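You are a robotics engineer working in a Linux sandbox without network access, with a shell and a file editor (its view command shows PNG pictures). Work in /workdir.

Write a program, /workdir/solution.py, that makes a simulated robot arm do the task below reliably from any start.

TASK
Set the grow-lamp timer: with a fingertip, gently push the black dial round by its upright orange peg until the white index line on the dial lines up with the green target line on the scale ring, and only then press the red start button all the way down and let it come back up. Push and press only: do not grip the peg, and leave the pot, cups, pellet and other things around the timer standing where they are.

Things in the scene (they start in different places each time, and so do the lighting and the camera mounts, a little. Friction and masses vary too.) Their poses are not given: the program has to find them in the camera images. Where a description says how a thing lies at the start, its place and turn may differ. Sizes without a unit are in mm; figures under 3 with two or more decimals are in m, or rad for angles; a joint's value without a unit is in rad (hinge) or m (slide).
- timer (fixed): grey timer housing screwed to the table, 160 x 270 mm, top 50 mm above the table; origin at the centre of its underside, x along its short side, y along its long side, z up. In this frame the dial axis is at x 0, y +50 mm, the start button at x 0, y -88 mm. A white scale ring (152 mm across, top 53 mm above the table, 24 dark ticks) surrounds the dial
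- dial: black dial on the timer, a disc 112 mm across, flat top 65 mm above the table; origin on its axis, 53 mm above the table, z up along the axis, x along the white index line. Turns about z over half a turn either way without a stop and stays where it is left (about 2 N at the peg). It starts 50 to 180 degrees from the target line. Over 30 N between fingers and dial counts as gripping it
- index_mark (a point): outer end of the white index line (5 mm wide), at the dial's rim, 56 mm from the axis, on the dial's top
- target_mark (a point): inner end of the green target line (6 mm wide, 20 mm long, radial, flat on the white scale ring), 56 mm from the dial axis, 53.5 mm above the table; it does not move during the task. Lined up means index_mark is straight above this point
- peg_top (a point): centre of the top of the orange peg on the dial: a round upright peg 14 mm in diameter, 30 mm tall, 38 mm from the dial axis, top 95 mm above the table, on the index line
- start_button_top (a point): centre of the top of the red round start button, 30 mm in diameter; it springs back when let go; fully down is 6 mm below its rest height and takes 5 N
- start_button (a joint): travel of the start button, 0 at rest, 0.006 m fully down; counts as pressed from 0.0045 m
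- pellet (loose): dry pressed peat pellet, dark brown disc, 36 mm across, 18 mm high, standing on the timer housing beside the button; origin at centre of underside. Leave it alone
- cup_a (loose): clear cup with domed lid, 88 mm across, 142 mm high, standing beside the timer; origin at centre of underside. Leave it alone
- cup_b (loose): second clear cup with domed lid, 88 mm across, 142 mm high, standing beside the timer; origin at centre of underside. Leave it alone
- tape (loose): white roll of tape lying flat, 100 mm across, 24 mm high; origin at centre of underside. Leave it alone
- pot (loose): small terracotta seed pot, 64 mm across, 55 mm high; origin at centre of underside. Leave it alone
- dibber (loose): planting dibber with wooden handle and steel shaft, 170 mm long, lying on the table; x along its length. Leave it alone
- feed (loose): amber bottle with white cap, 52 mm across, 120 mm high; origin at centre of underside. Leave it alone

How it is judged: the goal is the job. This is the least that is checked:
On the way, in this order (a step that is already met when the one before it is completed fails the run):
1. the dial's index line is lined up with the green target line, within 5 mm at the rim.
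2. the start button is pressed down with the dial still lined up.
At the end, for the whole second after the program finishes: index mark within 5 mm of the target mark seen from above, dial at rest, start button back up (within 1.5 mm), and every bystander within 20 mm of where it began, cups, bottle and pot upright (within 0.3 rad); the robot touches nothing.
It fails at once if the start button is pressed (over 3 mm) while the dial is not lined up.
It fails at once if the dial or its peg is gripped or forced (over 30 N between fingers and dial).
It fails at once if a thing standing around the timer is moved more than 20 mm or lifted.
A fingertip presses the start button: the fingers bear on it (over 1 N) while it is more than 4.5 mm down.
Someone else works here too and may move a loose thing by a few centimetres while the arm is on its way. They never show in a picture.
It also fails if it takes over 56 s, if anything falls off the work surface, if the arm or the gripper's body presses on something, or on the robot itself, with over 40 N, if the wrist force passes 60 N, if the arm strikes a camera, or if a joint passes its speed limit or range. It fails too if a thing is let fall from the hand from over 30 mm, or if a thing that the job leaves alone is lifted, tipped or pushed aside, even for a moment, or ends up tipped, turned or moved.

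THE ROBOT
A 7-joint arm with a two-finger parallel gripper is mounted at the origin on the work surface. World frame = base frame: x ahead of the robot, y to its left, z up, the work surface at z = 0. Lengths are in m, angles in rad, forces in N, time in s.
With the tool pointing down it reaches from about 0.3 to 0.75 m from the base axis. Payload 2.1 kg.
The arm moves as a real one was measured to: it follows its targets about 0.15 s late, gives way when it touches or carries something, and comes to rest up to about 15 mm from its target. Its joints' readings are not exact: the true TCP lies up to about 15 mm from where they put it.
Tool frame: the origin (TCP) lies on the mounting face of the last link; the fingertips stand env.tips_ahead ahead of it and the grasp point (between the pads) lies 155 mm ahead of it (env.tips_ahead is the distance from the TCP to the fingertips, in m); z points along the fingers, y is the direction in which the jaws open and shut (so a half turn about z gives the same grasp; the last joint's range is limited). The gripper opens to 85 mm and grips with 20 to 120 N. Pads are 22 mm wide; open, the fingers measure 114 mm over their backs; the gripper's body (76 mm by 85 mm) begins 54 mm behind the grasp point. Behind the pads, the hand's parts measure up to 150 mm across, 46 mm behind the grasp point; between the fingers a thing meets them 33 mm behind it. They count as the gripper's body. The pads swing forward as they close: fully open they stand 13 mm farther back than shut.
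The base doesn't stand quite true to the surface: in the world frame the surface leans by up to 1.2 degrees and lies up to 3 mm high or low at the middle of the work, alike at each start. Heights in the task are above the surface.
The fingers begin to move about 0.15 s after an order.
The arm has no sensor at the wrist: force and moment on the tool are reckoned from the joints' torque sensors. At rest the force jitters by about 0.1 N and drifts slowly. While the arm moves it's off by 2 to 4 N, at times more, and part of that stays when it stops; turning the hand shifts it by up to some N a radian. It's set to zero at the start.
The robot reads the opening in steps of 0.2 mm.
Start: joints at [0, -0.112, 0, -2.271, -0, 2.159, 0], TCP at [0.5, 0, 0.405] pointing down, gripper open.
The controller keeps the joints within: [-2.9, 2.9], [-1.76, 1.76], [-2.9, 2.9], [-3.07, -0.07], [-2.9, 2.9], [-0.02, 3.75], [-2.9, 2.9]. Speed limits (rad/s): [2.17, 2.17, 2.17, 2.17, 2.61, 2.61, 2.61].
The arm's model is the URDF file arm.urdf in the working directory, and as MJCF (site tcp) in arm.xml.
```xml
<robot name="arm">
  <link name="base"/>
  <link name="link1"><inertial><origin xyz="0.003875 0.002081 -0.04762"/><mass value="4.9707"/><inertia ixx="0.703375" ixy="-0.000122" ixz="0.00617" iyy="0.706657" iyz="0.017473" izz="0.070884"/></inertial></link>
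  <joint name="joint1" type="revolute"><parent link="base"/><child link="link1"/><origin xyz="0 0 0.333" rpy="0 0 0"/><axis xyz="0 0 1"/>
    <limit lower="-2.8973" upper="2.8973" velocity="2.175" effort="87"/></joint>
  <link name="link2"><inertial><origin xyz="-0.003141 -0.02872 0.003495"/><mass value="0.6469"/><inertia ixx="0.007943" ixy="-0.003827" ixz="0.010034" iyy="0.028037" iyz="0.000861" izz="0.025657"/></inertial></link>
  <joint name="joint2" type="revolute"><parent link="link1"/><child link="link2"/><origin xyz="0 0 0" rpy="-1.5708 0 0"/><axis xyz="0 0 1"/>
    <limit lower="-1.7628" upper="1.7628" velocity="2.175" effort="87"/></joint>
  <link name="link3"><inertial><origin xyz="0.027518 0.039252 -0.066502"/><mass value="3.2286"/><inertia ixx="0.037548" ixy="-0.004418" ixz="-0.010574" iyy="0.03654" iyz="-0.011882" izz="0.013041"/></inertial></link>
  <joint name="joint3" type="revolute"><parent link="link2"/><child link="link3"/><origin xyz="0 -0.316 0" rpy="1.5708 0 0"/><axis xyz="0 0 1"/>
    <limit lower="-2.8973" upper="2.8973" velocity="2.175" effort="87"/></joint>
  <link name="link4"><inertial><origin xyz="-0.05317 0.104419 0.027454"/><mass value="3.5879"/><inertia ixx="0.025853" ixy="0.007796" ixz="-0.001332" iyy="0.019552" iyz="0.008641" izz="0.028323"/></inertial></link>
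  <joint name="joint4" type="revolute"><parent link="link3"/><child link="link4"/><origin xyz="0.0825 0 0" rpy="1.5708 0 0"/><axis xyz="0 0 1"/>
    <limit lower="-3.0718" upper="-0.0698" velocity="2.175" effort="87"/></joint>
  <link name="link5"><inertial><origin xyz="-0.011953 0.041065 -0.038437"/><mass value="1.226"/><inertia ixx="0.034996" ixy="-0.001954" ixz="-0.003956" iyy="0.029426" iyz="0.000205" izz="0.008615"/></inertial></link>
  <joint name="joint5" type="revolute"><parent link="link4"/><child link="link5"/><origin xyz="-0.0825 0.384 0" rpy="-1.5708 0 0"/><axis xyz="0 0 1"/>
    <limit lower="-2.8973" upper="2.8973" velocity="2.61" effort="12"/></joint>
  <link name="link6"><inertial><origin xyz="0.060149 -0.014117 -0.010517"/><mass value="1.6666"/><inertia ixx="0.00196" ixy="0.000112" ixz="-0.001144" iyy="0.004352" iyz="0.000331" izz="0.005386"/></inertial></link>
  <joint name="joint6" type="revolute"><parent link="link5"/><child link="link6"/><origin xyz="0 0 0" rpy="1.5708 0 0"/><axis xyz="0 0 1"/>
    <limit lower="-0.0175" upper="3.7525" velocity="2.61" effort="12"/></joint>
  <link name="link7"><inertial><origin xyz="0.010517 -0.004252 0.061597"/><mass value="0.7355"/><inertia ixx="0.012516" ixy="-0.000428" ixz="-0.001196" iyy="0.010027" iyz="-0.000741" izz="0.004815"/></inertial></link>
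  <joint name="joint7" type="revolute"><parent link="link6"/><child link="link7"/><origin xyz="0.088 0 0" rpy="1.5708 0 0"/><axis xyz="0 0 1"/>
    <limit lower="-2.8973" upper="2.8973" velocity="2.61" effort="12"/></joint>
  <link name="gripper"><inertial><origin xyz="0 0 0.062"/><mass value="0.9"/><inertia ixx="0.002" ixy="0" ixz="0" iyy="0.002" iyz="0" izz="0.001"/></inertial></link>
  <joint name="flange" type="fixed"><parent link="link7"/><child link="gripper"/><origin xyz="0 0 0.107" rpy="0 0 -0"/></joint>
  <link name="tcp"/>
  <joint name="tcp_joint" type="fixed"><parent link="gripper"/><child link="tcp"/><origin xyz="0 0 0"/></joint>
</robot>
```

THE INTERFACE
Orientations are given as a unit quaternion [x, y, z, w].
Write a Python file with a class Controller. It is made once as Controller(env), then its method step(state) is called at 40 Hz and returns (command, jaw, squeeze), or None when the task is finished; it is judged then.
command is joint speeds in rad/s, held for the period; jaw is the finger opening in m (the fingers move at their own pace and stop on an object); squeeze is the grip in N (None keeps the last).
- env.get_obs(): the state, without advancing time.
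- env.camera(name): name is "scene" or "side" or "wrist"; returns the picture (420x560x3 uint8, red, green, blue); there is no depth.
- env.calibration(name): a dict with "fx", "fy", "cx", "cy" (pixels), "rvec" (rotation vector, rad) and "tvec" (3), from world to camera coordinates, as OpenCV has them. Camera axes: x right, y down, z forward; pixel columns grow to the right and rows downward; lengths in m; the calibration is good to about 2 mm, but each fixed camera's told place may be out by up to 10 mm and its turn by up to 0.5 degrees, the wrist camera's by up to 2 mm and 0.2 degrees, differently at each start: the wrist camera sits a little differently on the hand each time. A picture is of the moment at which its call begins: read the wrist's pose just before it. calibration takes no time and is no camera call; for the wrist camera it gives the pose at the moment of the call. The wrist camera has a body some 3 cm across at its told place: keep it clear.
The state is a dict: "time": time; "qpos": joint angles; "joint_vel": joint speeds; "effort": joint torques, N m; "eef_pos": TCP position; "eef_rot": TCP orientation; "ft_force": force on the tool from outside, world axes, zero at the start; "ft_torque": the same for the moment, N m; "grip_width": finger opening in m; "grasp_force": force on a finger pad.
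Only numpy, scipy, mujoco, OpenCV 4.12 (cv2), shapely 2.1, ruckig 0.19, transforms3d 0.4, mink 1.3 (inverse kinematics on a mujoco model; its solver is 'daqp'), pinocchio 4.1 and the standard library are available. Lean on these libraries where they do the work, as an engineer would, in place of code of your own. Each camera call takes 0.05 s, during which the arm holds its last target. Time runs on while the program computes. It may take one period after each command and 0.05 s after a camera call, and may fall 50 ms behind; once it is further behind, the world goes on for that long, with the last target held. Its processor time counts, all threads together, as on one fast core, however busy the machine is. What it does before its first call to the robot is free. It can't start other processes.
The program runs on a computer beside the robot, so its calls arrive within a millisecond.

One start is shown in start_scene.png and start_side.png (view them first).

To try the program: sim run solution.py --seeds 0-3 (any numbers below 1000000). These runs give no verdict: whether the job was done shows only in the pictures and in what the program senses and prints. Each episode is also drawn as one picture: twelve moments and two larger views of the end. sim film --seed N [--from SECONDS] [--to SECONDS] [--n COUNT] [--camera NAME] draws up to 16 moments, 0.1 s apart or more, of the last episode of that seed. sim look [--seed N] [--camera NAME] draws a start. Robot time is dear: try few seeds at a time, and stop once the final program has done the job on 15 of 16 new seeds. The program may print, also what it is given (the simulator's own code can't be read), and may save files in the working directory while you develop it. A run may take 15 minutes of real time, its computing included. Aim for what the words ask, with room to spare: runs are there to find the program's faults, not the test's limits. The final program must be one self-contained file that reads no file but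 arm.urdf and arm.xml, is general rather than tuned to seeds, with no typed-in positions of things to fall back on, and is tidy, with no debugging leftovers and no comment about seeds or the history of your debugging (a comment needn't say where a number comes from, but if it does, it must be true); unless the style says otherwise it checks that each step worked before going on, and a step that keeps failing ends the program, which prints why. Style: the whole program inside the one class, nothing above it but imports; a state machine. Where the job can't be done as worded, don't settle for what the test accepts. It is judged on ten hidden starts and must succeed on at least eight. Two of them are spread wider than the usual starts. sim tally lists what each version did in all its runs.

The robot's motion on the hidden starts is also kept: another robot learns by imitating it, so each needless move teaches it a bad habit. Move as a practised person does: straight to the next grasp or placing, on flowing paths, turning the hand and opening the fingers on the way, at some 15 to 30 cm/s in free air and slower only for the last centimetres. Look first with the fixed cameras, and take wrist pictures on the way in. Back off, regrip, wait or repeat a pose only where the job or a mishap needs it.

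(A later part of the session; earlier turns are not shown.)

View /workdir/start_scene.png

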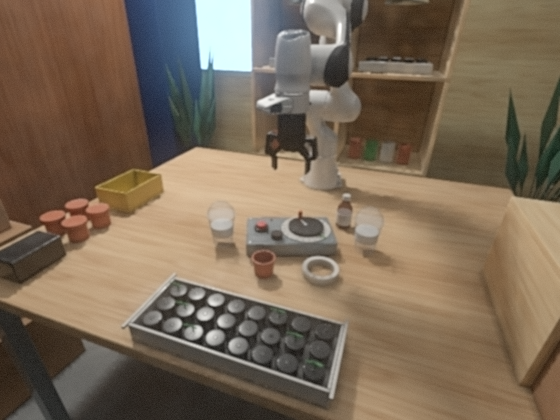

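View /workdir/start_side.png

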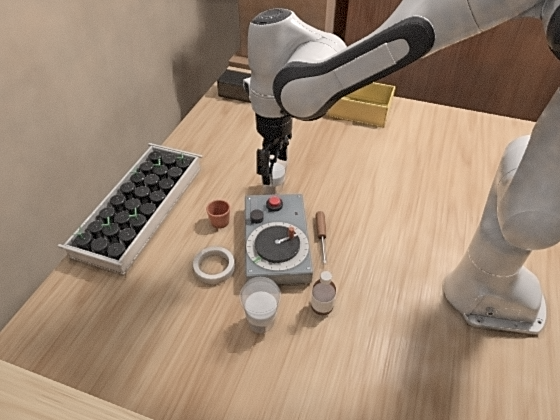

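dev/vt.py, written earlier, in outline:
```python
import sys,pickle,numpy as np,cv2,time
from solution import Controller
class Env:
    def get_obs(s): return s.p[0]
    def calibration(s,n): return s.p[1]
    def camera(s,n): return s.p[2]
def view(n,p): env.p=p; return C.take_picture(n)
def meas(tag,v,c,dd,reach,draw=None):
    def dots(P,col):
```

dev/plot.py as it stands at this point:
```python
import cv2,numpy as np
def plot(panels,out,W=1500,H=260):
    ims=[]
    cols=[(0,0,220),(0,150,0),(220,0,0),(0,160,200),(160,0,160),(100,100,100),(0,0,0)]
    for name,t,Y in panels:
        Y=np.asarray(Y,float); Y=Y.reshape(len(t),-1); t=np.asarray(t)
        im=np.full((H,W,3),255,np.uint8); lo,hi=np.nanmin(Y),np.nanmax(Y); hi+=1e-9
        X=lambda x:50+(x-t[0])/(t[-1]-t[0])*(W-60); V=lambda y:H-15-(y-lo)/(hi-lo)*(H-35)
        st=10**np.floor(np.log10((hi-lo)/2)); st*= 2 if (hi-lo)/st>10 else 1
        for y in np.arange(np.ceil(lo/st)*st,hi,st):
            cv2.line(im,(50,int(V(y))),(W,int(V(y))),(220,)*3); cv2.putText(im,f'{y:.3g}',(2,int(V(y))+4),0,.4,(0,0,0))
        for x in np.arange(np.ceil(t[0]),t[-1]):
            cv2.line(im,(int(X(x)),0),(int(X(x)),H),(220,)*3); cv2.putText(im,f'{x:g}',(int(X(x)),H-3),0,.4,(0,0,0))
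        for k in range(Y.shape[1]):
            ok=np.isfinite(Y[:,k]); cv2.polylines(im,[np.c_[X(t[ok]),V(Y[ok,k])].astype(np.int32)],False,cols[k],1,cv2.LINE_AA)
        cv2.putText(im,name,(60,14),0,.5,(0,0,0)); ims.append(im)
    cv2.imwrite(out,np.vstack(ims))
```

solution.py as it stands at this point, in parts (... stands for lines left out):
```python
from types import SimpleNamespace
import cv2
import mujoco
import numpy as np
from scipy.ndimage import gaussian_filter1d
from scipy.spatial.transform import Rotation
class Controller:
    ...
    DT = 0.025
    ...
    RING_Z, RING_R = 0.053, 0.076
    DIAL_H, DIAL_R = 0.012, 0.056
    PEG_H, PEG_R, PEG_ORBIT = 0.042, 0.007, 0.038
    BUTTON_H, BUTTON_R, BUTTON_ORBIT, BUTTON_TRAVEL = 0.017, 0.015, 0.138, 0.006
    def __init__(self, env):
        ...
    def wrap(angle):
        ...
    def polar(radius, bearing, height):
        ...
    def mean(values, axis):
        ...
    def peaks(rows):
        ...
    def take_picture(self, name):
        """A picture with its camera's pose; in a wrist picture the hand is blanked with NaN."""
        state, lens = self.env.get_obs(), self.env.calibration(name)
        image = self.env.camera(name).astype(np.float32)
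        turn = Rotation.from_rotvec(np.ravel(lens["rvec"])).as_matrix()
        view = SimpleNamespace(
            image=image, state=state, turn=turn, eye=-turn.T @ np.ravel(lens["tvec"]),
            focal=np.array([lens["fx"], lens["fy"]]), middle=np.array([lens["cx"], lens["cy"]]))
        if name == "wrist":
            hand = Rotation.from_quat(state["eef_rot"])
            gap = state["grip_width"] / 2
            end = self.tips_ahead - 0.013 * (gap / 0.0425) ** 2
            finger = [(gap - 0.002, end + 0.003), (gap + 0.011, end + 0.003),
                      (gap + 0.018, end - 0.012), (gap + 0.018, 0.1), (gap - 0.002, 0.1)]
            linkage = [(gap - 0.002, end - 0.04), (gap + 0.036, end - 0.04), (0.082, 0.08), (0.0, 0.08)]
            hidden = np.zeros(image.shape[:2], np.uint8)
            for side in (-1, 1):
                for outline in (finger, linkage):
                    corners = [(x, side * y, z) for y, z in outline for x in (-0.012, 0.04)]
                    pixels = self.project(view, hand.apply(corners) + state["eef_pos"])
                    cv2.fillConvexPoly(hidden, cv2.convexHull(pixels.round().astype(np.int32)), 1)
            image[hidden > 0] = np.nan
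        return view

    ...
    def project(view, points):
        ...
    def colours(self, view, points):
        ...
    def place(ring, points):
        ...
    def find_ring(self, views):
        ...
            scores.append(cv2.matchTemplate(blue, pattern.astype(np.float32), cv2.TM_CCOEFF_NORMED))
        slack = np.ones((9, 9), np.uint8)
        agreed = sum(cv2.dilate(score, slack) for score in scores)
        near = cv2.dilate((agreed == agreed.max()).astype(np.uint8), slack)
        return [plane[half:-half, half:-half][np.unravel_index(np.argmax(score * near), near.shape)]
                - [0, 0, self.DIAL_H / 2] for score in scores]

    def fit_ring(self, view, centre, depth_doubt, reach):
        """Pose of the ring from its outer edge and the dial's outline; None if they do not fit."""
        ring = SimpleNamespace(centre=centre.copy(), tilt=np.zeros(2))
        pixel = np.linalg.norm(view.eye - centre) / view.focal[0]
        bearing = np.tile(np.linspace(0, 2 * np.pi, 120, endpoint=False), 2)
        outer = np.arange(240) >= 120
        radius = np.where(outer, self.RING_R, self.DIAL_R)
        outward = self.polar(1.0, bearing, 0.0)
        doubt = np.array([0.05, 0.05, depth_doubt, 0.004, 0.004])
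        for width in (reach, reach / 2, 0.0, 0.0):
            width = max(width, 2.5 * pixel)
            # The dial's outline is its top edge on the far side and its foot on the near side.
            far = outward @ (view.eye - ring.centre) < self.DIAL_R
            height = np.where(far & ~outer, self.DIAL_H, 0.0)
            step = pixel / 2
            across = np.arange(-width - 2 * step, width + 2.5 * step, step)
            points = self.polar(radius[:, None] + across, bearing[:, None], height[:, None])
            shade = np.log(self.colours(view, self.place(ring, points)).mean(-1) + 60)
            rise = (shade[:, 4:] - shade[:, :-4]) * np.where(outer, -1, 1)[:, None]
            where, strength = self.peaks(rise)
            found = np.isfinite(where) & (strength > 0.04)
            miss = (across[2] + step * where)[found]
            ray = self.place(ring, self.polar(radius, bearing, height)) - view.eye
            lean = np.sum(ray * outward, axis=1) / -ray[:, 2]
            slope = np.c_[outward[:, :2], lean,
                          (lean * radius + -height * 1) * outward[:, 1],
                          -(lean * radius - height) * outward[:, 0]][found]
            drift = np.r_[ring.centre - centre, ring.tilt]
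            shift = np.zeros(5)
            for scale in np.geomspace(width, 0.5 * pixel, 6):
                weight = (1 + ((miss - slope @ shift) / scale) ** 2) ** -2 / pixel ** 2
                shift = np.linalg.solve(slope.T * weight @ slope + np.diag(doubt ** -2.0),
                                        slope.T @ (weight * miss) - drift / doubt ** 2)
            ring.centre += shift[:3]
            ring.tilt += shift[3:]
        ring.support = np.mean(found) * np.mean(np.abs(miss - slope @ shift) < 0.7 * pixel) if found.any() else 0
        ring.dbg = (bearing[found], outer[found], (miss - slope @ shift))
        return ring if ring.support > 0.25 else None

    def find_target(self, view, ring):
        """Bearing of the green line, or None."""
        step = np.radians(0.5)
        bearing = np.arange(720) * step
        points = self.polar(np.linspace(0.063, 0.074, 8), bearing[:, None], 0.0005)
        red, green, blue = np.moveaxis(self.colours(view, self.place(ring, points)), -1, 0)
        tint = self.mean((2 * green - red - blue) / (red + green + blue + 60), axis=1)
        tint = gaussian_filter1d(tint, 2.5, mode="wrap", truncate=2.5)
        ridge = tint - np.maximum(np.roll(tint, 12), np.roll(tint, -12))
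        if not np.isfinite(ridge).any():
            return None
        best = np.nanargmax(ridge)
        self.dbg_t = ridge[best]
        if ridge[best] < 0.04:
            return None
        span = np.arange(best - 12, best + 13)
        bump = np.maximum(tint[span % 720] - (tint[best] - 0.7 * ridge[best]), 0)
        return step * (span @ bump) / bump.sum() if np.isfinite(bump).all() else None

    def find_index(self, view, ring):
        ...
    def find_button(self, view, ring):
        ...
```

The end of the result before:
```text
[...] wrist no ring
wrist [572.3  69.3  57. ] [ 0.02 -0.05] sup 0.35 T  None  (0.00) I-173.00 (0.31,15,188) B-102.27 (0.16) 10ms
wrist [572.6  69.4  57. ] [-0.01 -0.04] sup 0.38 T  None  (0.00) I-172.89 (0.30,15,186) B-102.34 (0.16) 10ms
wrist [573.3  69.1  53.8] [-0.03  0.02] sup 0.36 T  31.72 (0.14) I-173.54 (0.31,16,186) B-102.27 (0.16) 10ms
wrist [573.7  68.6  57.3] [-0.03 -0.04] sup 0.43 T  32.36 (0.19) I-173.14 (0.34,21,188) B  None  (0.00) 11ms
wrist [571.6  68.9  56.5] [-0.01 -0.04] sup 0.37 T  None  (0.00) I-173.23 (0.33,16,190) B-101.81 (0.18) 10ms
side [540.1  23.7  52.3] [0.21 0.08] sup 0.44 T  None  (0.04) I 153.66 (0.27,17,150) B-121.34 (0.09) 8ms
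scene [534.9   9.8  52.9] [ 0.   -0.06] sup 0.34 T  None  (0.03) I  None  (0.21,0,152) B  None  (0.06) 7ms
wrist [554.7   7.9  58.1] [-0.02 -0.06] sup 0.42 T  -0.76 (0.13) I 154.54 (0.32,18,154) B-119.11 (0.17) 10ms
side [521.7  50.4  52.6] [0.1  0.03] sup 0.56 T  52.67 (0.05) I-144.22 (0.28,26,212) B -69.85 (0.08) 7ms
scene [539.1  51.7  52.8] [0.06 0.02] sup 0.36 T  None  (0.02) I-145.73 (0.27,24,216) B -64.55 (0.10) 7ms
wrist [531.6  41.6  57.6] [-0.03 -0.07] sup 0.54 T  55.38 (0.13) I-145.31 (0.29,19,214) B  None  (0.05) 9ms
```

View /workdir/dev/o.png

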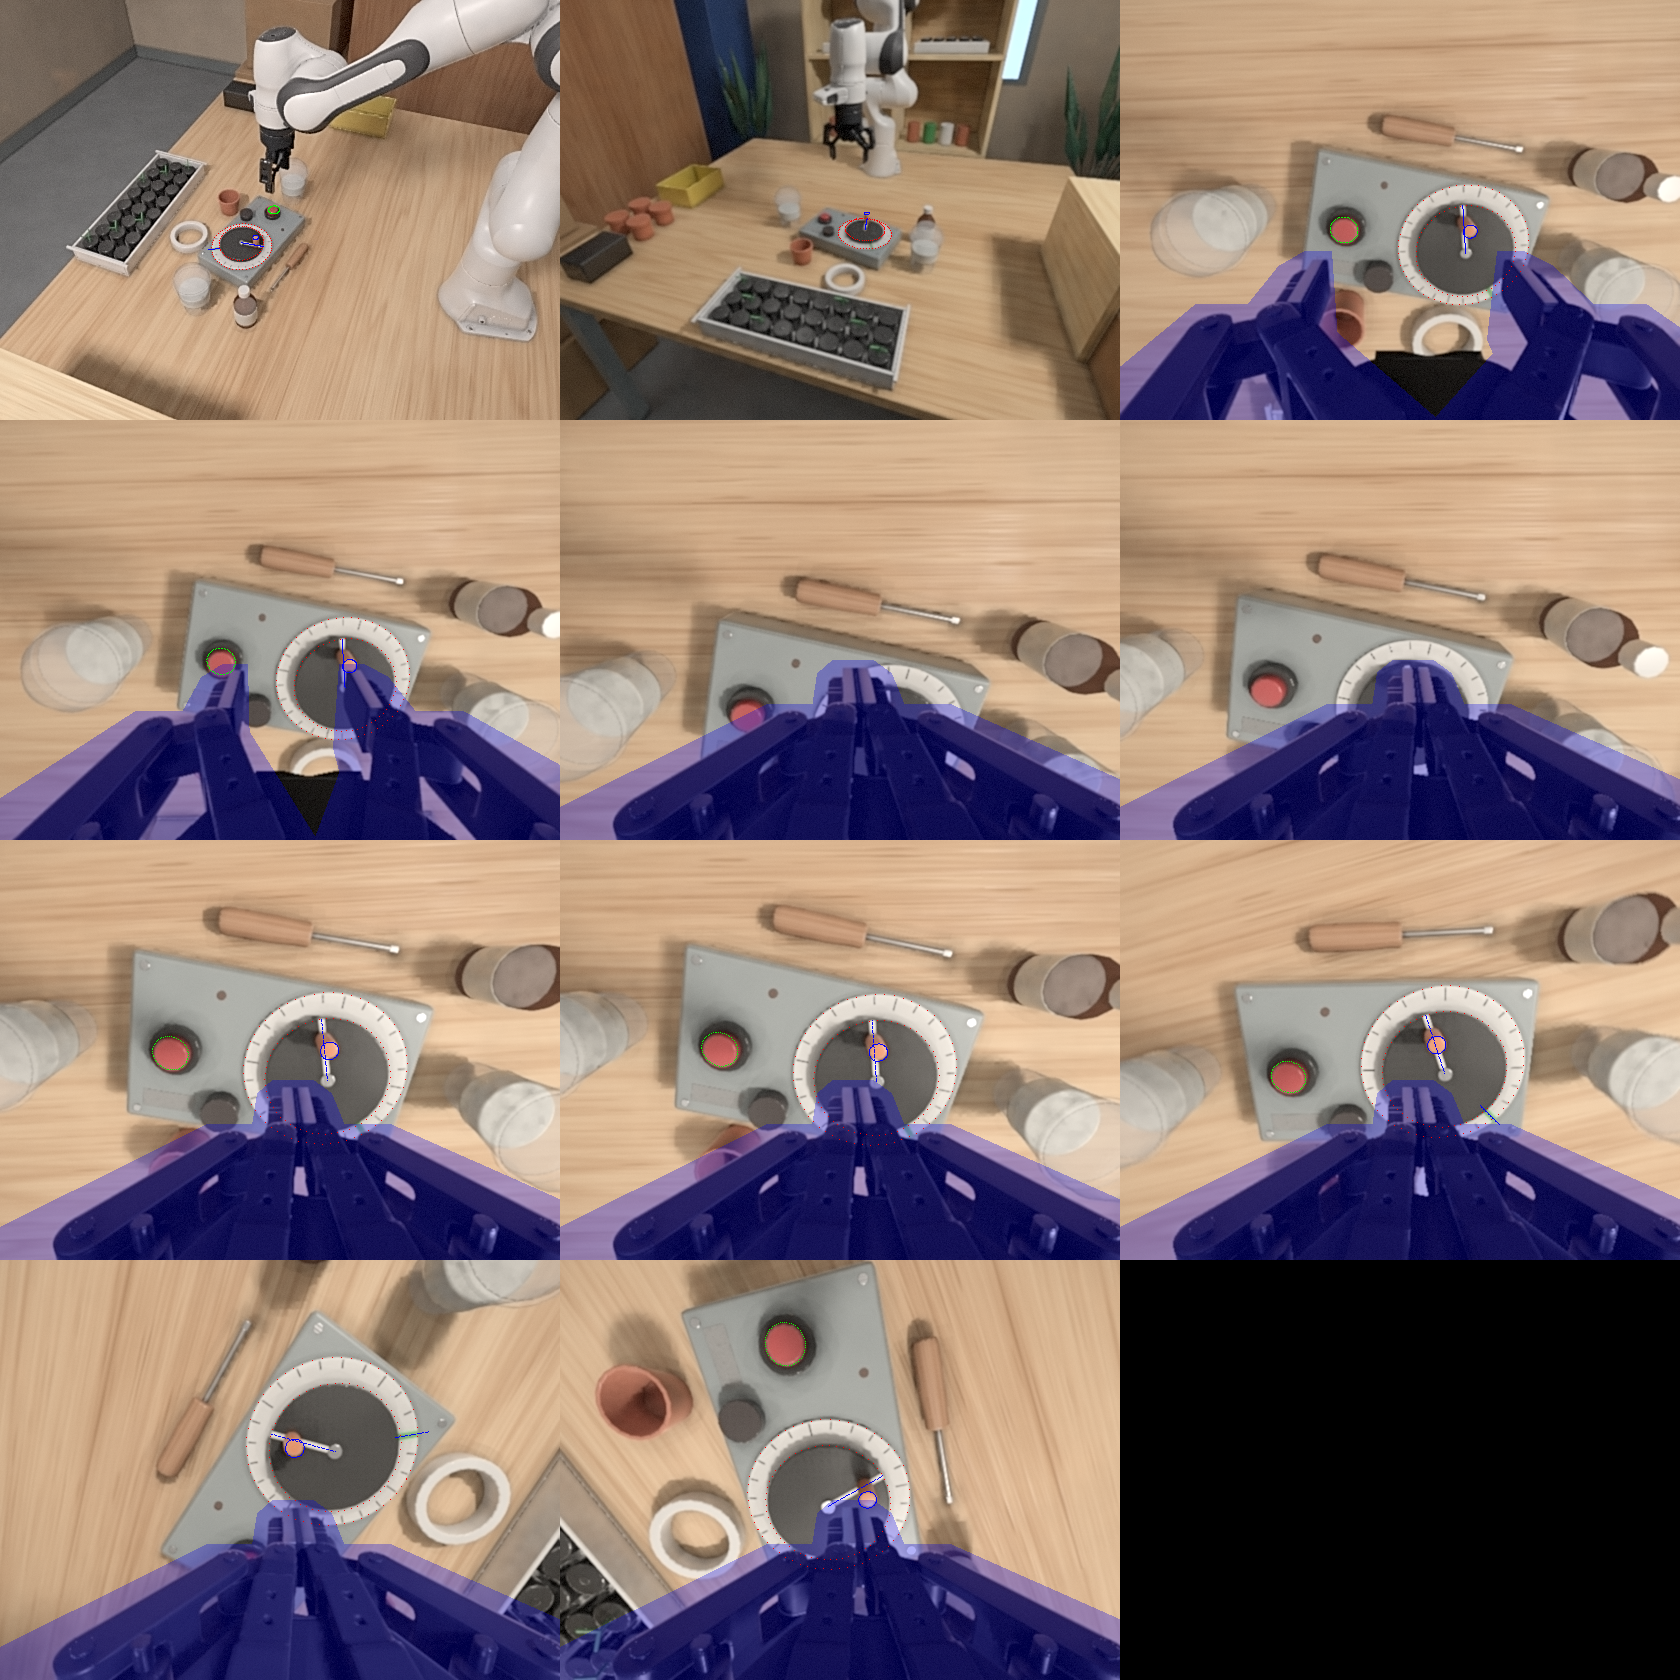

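```bash
cd /workdir && cat > dev/vr.py <<'E'
from vt import *
from plot import plot
log,pics=pickle.load(open('dev/p2_0.pkl','rb')); P=[]
c=np.array([.572,.069,.057])
for p in [pics[2],pics[6],pics[9],pics[10]]:
    v=view('wrist',p[1:]); r=C.fit_ring(v,c,.01,.008); b,o,m=r.dbg
    Y=np.full((120,2),np.nan); Y[np.round(b/2/np.pi*120).astype(int),o.astype(int)]=np.clip(m*1e3,-3,3)
    P.append((f'{r.centre} eye {v.eye}',np.arange(120)/10,Y))
plot(P,'dev/o.png')
v=view('wrist',pics[9][1:]); r=C.fit_ring(v,c,.01,.008)
im=C.colours(v,C.place(r,C.polar(np.arange(.045,.085,.0001)[:,None],np.linspace(0,6.283,1500),0)))
im=np.nan_to_num(im).astype(np.uint8); im[110,::4]=im[310,::4]=(255,0,0)
im2=C.colours(v,C.place(r,C.polar(np.arange(.045,.085,.0001)[:,None],np.linspace(0,6.283,1500),0.012)))
im2=np.nan_to_num(im2).astype(np.uint8); im2[110,::4]=(255,0,0)
cv2.imwrite('dev/o2.png',np.vstack([im,im2])[...,::-1])
E
python dev/vr.py
```

View /workdir/dev/o.png

View /workdir/dev/o2.png

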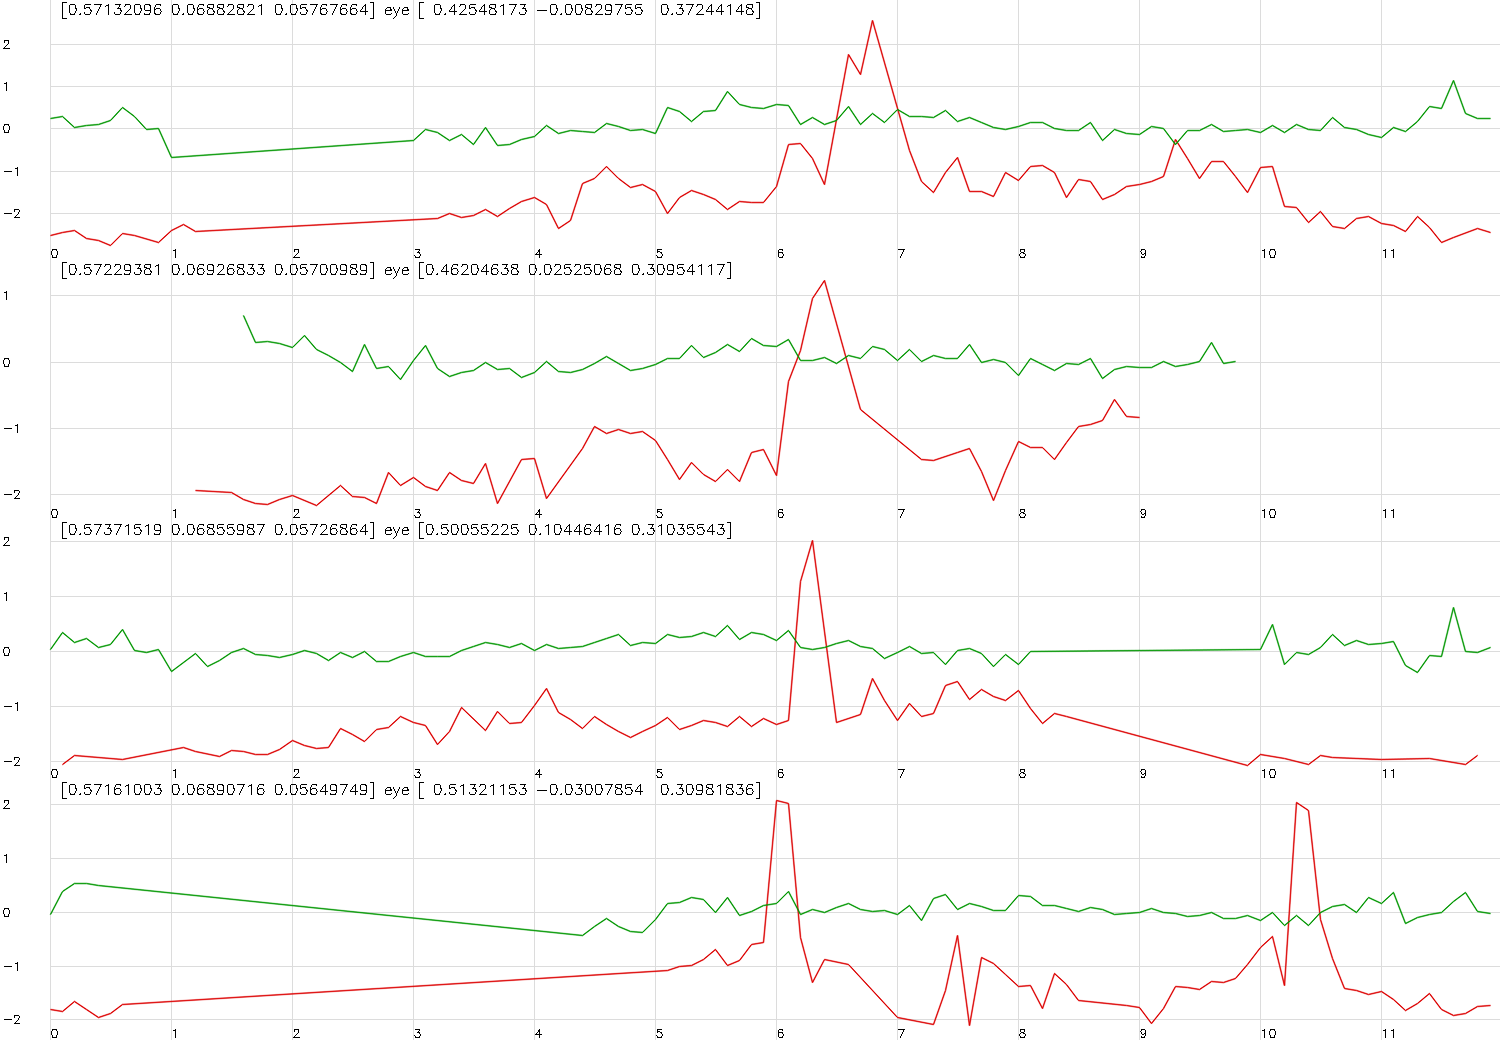

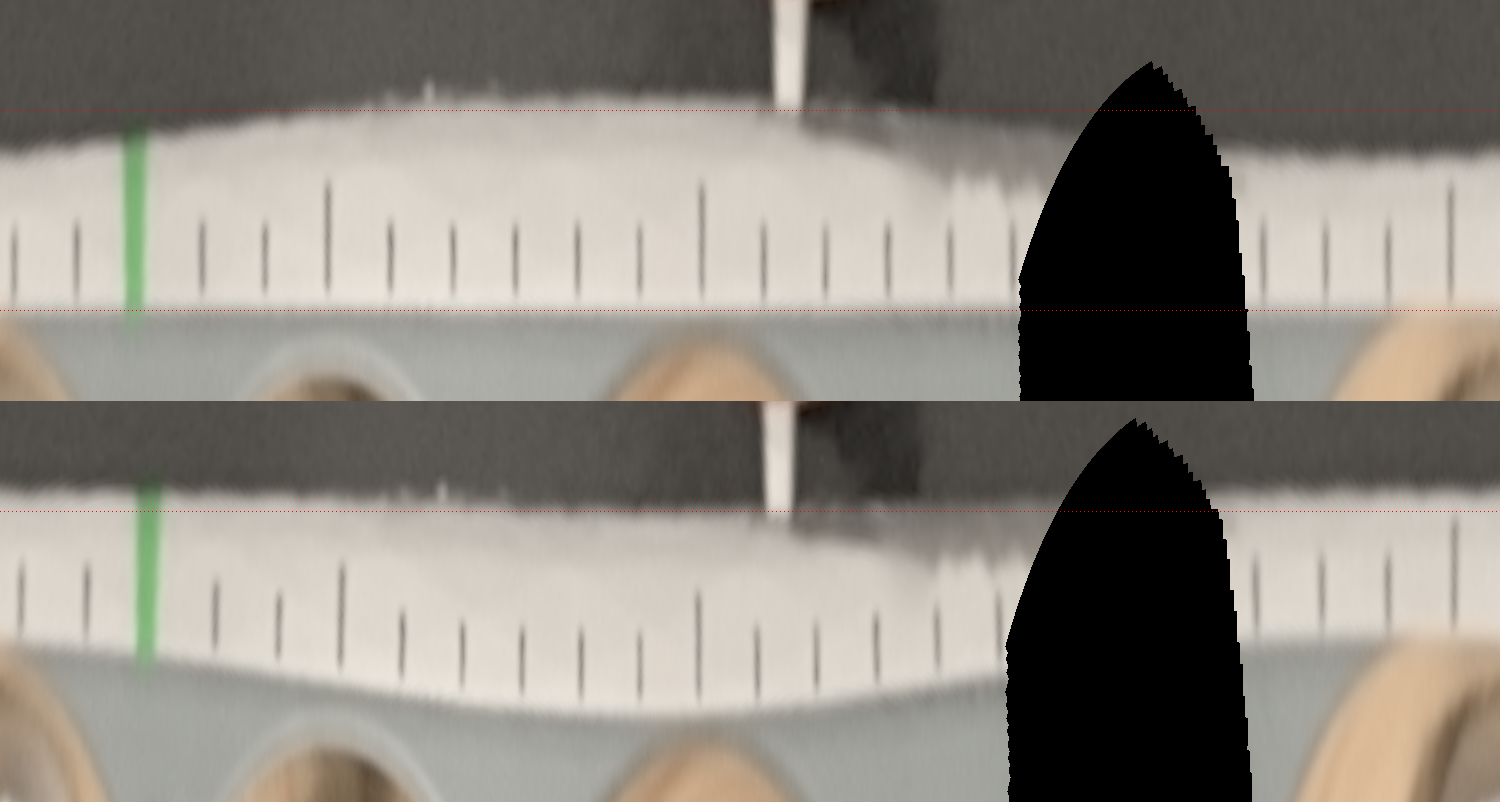

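```bash
cd /workdir && python - <<'E'
import re
s=open('solution.py').read()
a=s.index('    def fit_ring'); b=s.index('    def find_target')
s=s[:a]+'''    def fit_ring(self, view, centre, depth_doubt, reach):
        """Pose of the ring from its outer edge and the dial's outline; None if they do not fit."""
        ring = SimpleNamespace(centre=centre.copy(), tilt=np.zeros(2))
        pixel = np.linalg.norm(view.eye - centre) / view.focal[0]
        bearing = np.tile(np.linspace(0, 2 * np.pi, 120, endpoint=False), 2)
        outer = np.arange(240) >= 120
        radius = np.where(outer, self.RING_R, self.DIAL_R - 0.0005)
        outward = self.polar(1.0, bearing, 0.0)
        doubt = np.array([0.05, 0.05, depth_doubt, 0.004, 0.004])
        for width in (reach, reach / 2, 0.0, 0.0):
            width = max(width, 2.5 * pixel)
            # The dial's outline is its foot on the near side and its bevelled top on the far side.
            far = outward @ (view.eye - ring.centre) < self.DIAL_R
            height = np.where(far & ~outer, self.DIAL_H - 0.0015, 0.0)
            step = pixel / 2
            across = np.arange(-width - 2 * step, width + 2.5 * step, step)
            points = self.polar(radius[:, None] + across, bearing[:, None], height[:, None])
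            light = self.colours(view, self.place(ring, points)).mean(-1) ** 2 / 255
            where, strength = self.peaks((light[:, 4:] - light[:, :-4]) * np.where(outer, -1, 1)[:, None])
            found = np.isfinite(where) & (strength > 10)
            miss = (across[2] + step * where)[found]
            ray = self.place(ring, self.polar(radius, bearing, height)) - view.eye
            lean = np.sum(ray * outward, axis=1) / -ray[:, 2]
            lever = lean * radius - height
            slope = np.c_[outward[:, :2], lean, lever * outward[:, 1], -lever * outward[:, 0]][found]
            drift = np.r_[ring.centre - centre, ring.tilt]
            shift = np.zeros(5)
            for scale in np.geomspace(width, pixel, 6):
                weight = (1 + ((miss - slope @ shift) / scale) ** 2) ** -2 / pixel ** 2
                shift = np.linalg.solve(slope.T * weight @ slope + np.diag(doubt ** -2.0),
                                        slope.T @ (weight * miss) - drift / doubt ** 2)
            ring.centre += shift[:3]
            ring.tilt += shift[3:]
        ring.support = np.sum(np.abs(miss - slope @ shift) < 0.7 * pixel) / len(bearing)
        ring.dbg = (bearing[found], outer[found], (miss - slope @ shift))
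        return ring if ring.support > 0.25 else None

'''+s[b:]
a=s.index('            finger = ['); b=s.index('            hidden = np')
s=s[:a]+'''            finger = [(gap, end + 0.003), (gap + 0.010, end + 0.003), (gap + 0.016, end - 0.008),
                      (gap + 0.016, 0.1), (gap, 0.1)]
            linkage = [(gap, end - 0.046), (gap + 0.032, end - 0.046), (0.062 + gap / 3, 0.08), (0.0, 0.08)]
'''+s[b:]
s=s.replace('for x in (-0.012, 0.04)]','for x in (-0.011, 0.04)]')
open('solution.py','w').write(s)
E
cat > dev/vl.py <<'E'
from vt import *
import glob
d=pickle.load(open('dev/p1_0.pkl','rb')); st,cal,_=d['awrist']; ims=[]
for k in range(len(glob.glob('dev/looks/w*.png'))):
    v=view('wrist',(st,cal,cv2.imread(f'dev/looks/w{k}.png')[...,::-1].copy())); c=C.find_ring([v])[0]
    meas(f'{k:2d}',v,c,.01,.008,ims)
sheet([cv2.resize(i[20:380],None,fx=.85,fy=.85,interpolation=cv2.INTER_AREA) for i in ims[:24]],'dev/o2.png',4)
E
python dev/vt.py; python dev/vl.py; python dev/vr.py >/dev/null; python dev/vl.py > /dev/null
```

View /workdir/dev/o.png

View /workdir/dev/o2.png

```text
[array([0.578, 0.088, 0.053]), array([0.574, 0.08 , 0.053]), array([0.57 , 0.068, 0.053])] 0.045514419999999944
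side [577.6  84.6  52.1] [0.3  0.14] sup 0.96 T  30.51 (0.04) I-173.49 (0.30,27,186) B-105.10 (0.09) 33ms
scene [570.3  81.4  51.6] [ 0.2  -0.25] sup 0.66 T  None  (0.03) I-173.88 (0.28,24,186) B  None  (0.06) 31ms
wrist [571.8  69.   56.5] [-0.   -0.11] sup 0.80 T  32.37 (0.12) I-173.22 (0.30,14,188) B-102.36 (0.16) 36ms
wrist [571.2  69.8  56.1] [-0.03 -0.09] sup 0.70 T  None  (0.00) I-173.09 (0.31,6,188) B-103.19 (0.17) 9ms
wrist no ring
wrist [574.   72.5  56.3] [-0.01 -0.02] sup 0.37 T  None  (0.00) I  None  (0.02,0,0) B-102.71 (0.15) 8ms
wrist [572.6  69.4  56.3] [ 0.05 -0.09] sup 0.66 T  32.47 (0.14) I-173.07 (0.31,15,188) B-102.29 (0.17) 8ms
wrist [573.   69.5  56.5] [ 0.05 -0.04] sup 0.68 T  None  (0.00) I-172.96 (0.30,15,186) B-102.38 (0.17) 8ms
wrist [573.4  69.1  56.6] [ 0.03 -0.07] sup 0.69 T  32.11 (0.15) I-173.42 (0.32,16,186) B-102.69 (0.16) 9ms
wrist [573.8  68.4  56.7] [ 0.05 -0.09] sup 0.85 T  32.39 (0.19) I-173.22 (0.34,21,188) B  None  (0.00) 9ms
wrist [571.7  69.2  56.1] [-0.05 -0.15] sup 0.62 T  None  (0.00) I-173.05 (0.33,19,192) B-101.77 (0.18) 9ms
side [541.1  22.4  51.1] [0.54 0.23] sup 0.78 T  None  (0.04) I 153.48 (0.27,16,152) B-121.52 (0.09) 7ms
scene [533.6  10.1  53.5] [0.13 0.07] sup 0.73 T  None  (0.03) I  None  (0.22,0,152) B  None  (0.06) 6ms
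wrist [555.3   7.8  57.4] [-0.05 -0.03] sup 0.92 T  -0.62 (0.13) I 154.39 (0.32,18,154) B-119.27 (0.17) 8ms
side [522.3  49.6  52. ] [0.3  0.14] sup 0.92 T  53.28 (0.05) I-145.08 (0.28,26,212) B -70.00 (0.09) 6ms
scene [538.7  50.8  51.3] [ 0.23 -0.28] sup 0.68 T  None  (0.02) I-149.11 (0.27,26,214) B -65.01 (0.10) 6ms
wrist [532.   41.8  56.9] [-0.04  0.  ] sup 0.94 T  55.46 (0.13) I-145.41 (0.29,19,214) B -70.52 (0.14) 8ms
 0 [555.3   7.8  57.4] [-0.05 -0.03] sup 0.92 T  -0.62 (0.13) I 154.39 (0.32,18,154) B-119.27 (0.17) 47ms
 1 [532.   41.8  56.9] [-0.04  0.  ] sup 0.94 T  55.46 (0.13) I-145.42 (0.29,19,214) B -70.52 (0.14) 33ms
 2 [571.8  69.   56.5] [-0.  -0.1] sup 0.80 T  32.38 (0.12) I-173.20 (0.30,14,188) B-102.35 (0.16) 9ms
 3 [558.8 -89.9  58.5] [ 0.07 -0.12] sup 0.77 T  69.77 (0.13) I 156.49 (0.31,13,156) B -74.99 (0.14) 9ms
 4 [ 548.3 -128.    56.1] [-0.04 -0.07] sup 0.80 T  None  (0.00) I 139.89 (0.31,13,140) B -75.20 (0.15) 8ms
 5 [504.6 162.   54.4] [-0.06 -0.13] sup 0.85 T -13.32 (0.15) I 135.69 (0.39,26,138) B -95.78 (0.18) 9ms
 6 [499.   68.9  57.1] [-0.1  -0.04] sup 0.97 T  48.07 (0.15) I 173.00 (0.34,21,176) B -91.07 (0.17) 8ms
 7 [572.4 130.7  56.8] [-0.04 -0.09] sup 0.70 T -33.66 (0.09) I-150.55 (0.30,11,208) B -86.73 (0.13) 8ms
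 8 [481.8 150.3  56.1] [-0.13 -0.13] sup 0.94 T   7.25 (0.16) I 156.23 (0.35,23,158) B -62.08 (0.16) 8ms
 9 [507.4 -73.2  57.2] [ 0.06 -0.02] sup 0.87 T  39.10 (0.13) I 142.16 (0.31,19,142) B -87.88 (0.12) 9ms
10 [619.5 -28.1  57.3] [-0.09 -0.04] sup 0.82 T  -3.55 (0.12) I 132.68 (0.35,17,134) B-106.95 (0.16) 8ms
11 [546.4  87.   55.8] [-0.06 -0.06] sup 0.82 T  11.82 (0.14) I 133.11 (0.37,25,134) B-128.33 (0.17) 8ms
12 [497.4  65.8  57. ] [-0.18 -0.07] sup 0.91 T -47.30 (0.15) I 122.95 (0.31,21,126) B-100.13 (0.15) 9ms
13 [478.1 225.1  56.1] [-0.09 -0.11] sup 0.78 T  16.08 (0.14) I-164.68 (0.23,29,198) B -80.88 (0.13) 9ms
14 [498.1 -73.6  57. ] [-0.03 -0.04] sup 0.91 T  58.30 (0.12) I -99.18 (0.26,23,258) B -65.04 (0.10) 9ms
15 [576.7 211.2  57.9] [-0.17 -0.14] sup 0.63 T  None  (0.00) I 130.29 (0.36,23,132) B-121.67 (0.14) 8ms
16 [456.4  66.1  56.4] [-0.1  -0.09] sup 0.97 T  43.53 (0.15) I 139.85 (0.32,22,140) B -84.70 (0.14) 9ms
17 [ 601.1 -134.1   59.2] [-0.01 -0.08] sup 0.70 T  None  (0.00) I-154.10 (0.36,18,204) B -84.33 (0.14) 9ms
18 [474.  151.2  56.3] [-0.13 -0.05] sup 0.92 T  27.96 (0.15) I 139.02 (0.35,22,140) B-109.33 (0.17) 9ms
19 [576.3  32.5  56.9] [-0.17 -0.04] sup 0.96 T   8.50 (0.12) I 151.72 (0.33,22,152) B-122.08 (0.14) 9ms
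20 [473.8 112.3  56. ] [-0.17 -0.09] sup 0.92 T   8.17 (0.16) I-161.52 (0.32,22,200) B -96.90 (0.17) 9ms
21 [500.9 160.   55.9] [-0.06 -0.2 ] sup 0.88 T   1.02 (0.12) I-172.38 (0.36,23,190) B -89.75 (0.13) 9ms
22 [456.  -22.2  55.2] [ 0.03 -0.15] sup 0.83 T  43.12 (0.15) I-116.06 (0.30,24,244) B -72.83 (0.16) 8ms
23 [489.2 183.8  57.2] [-0.13 -0.21] sup 0.91 T  38.92 (0.16) I 173.20 (0.38,25,176) B -96.90 (0.16) 9ms
```

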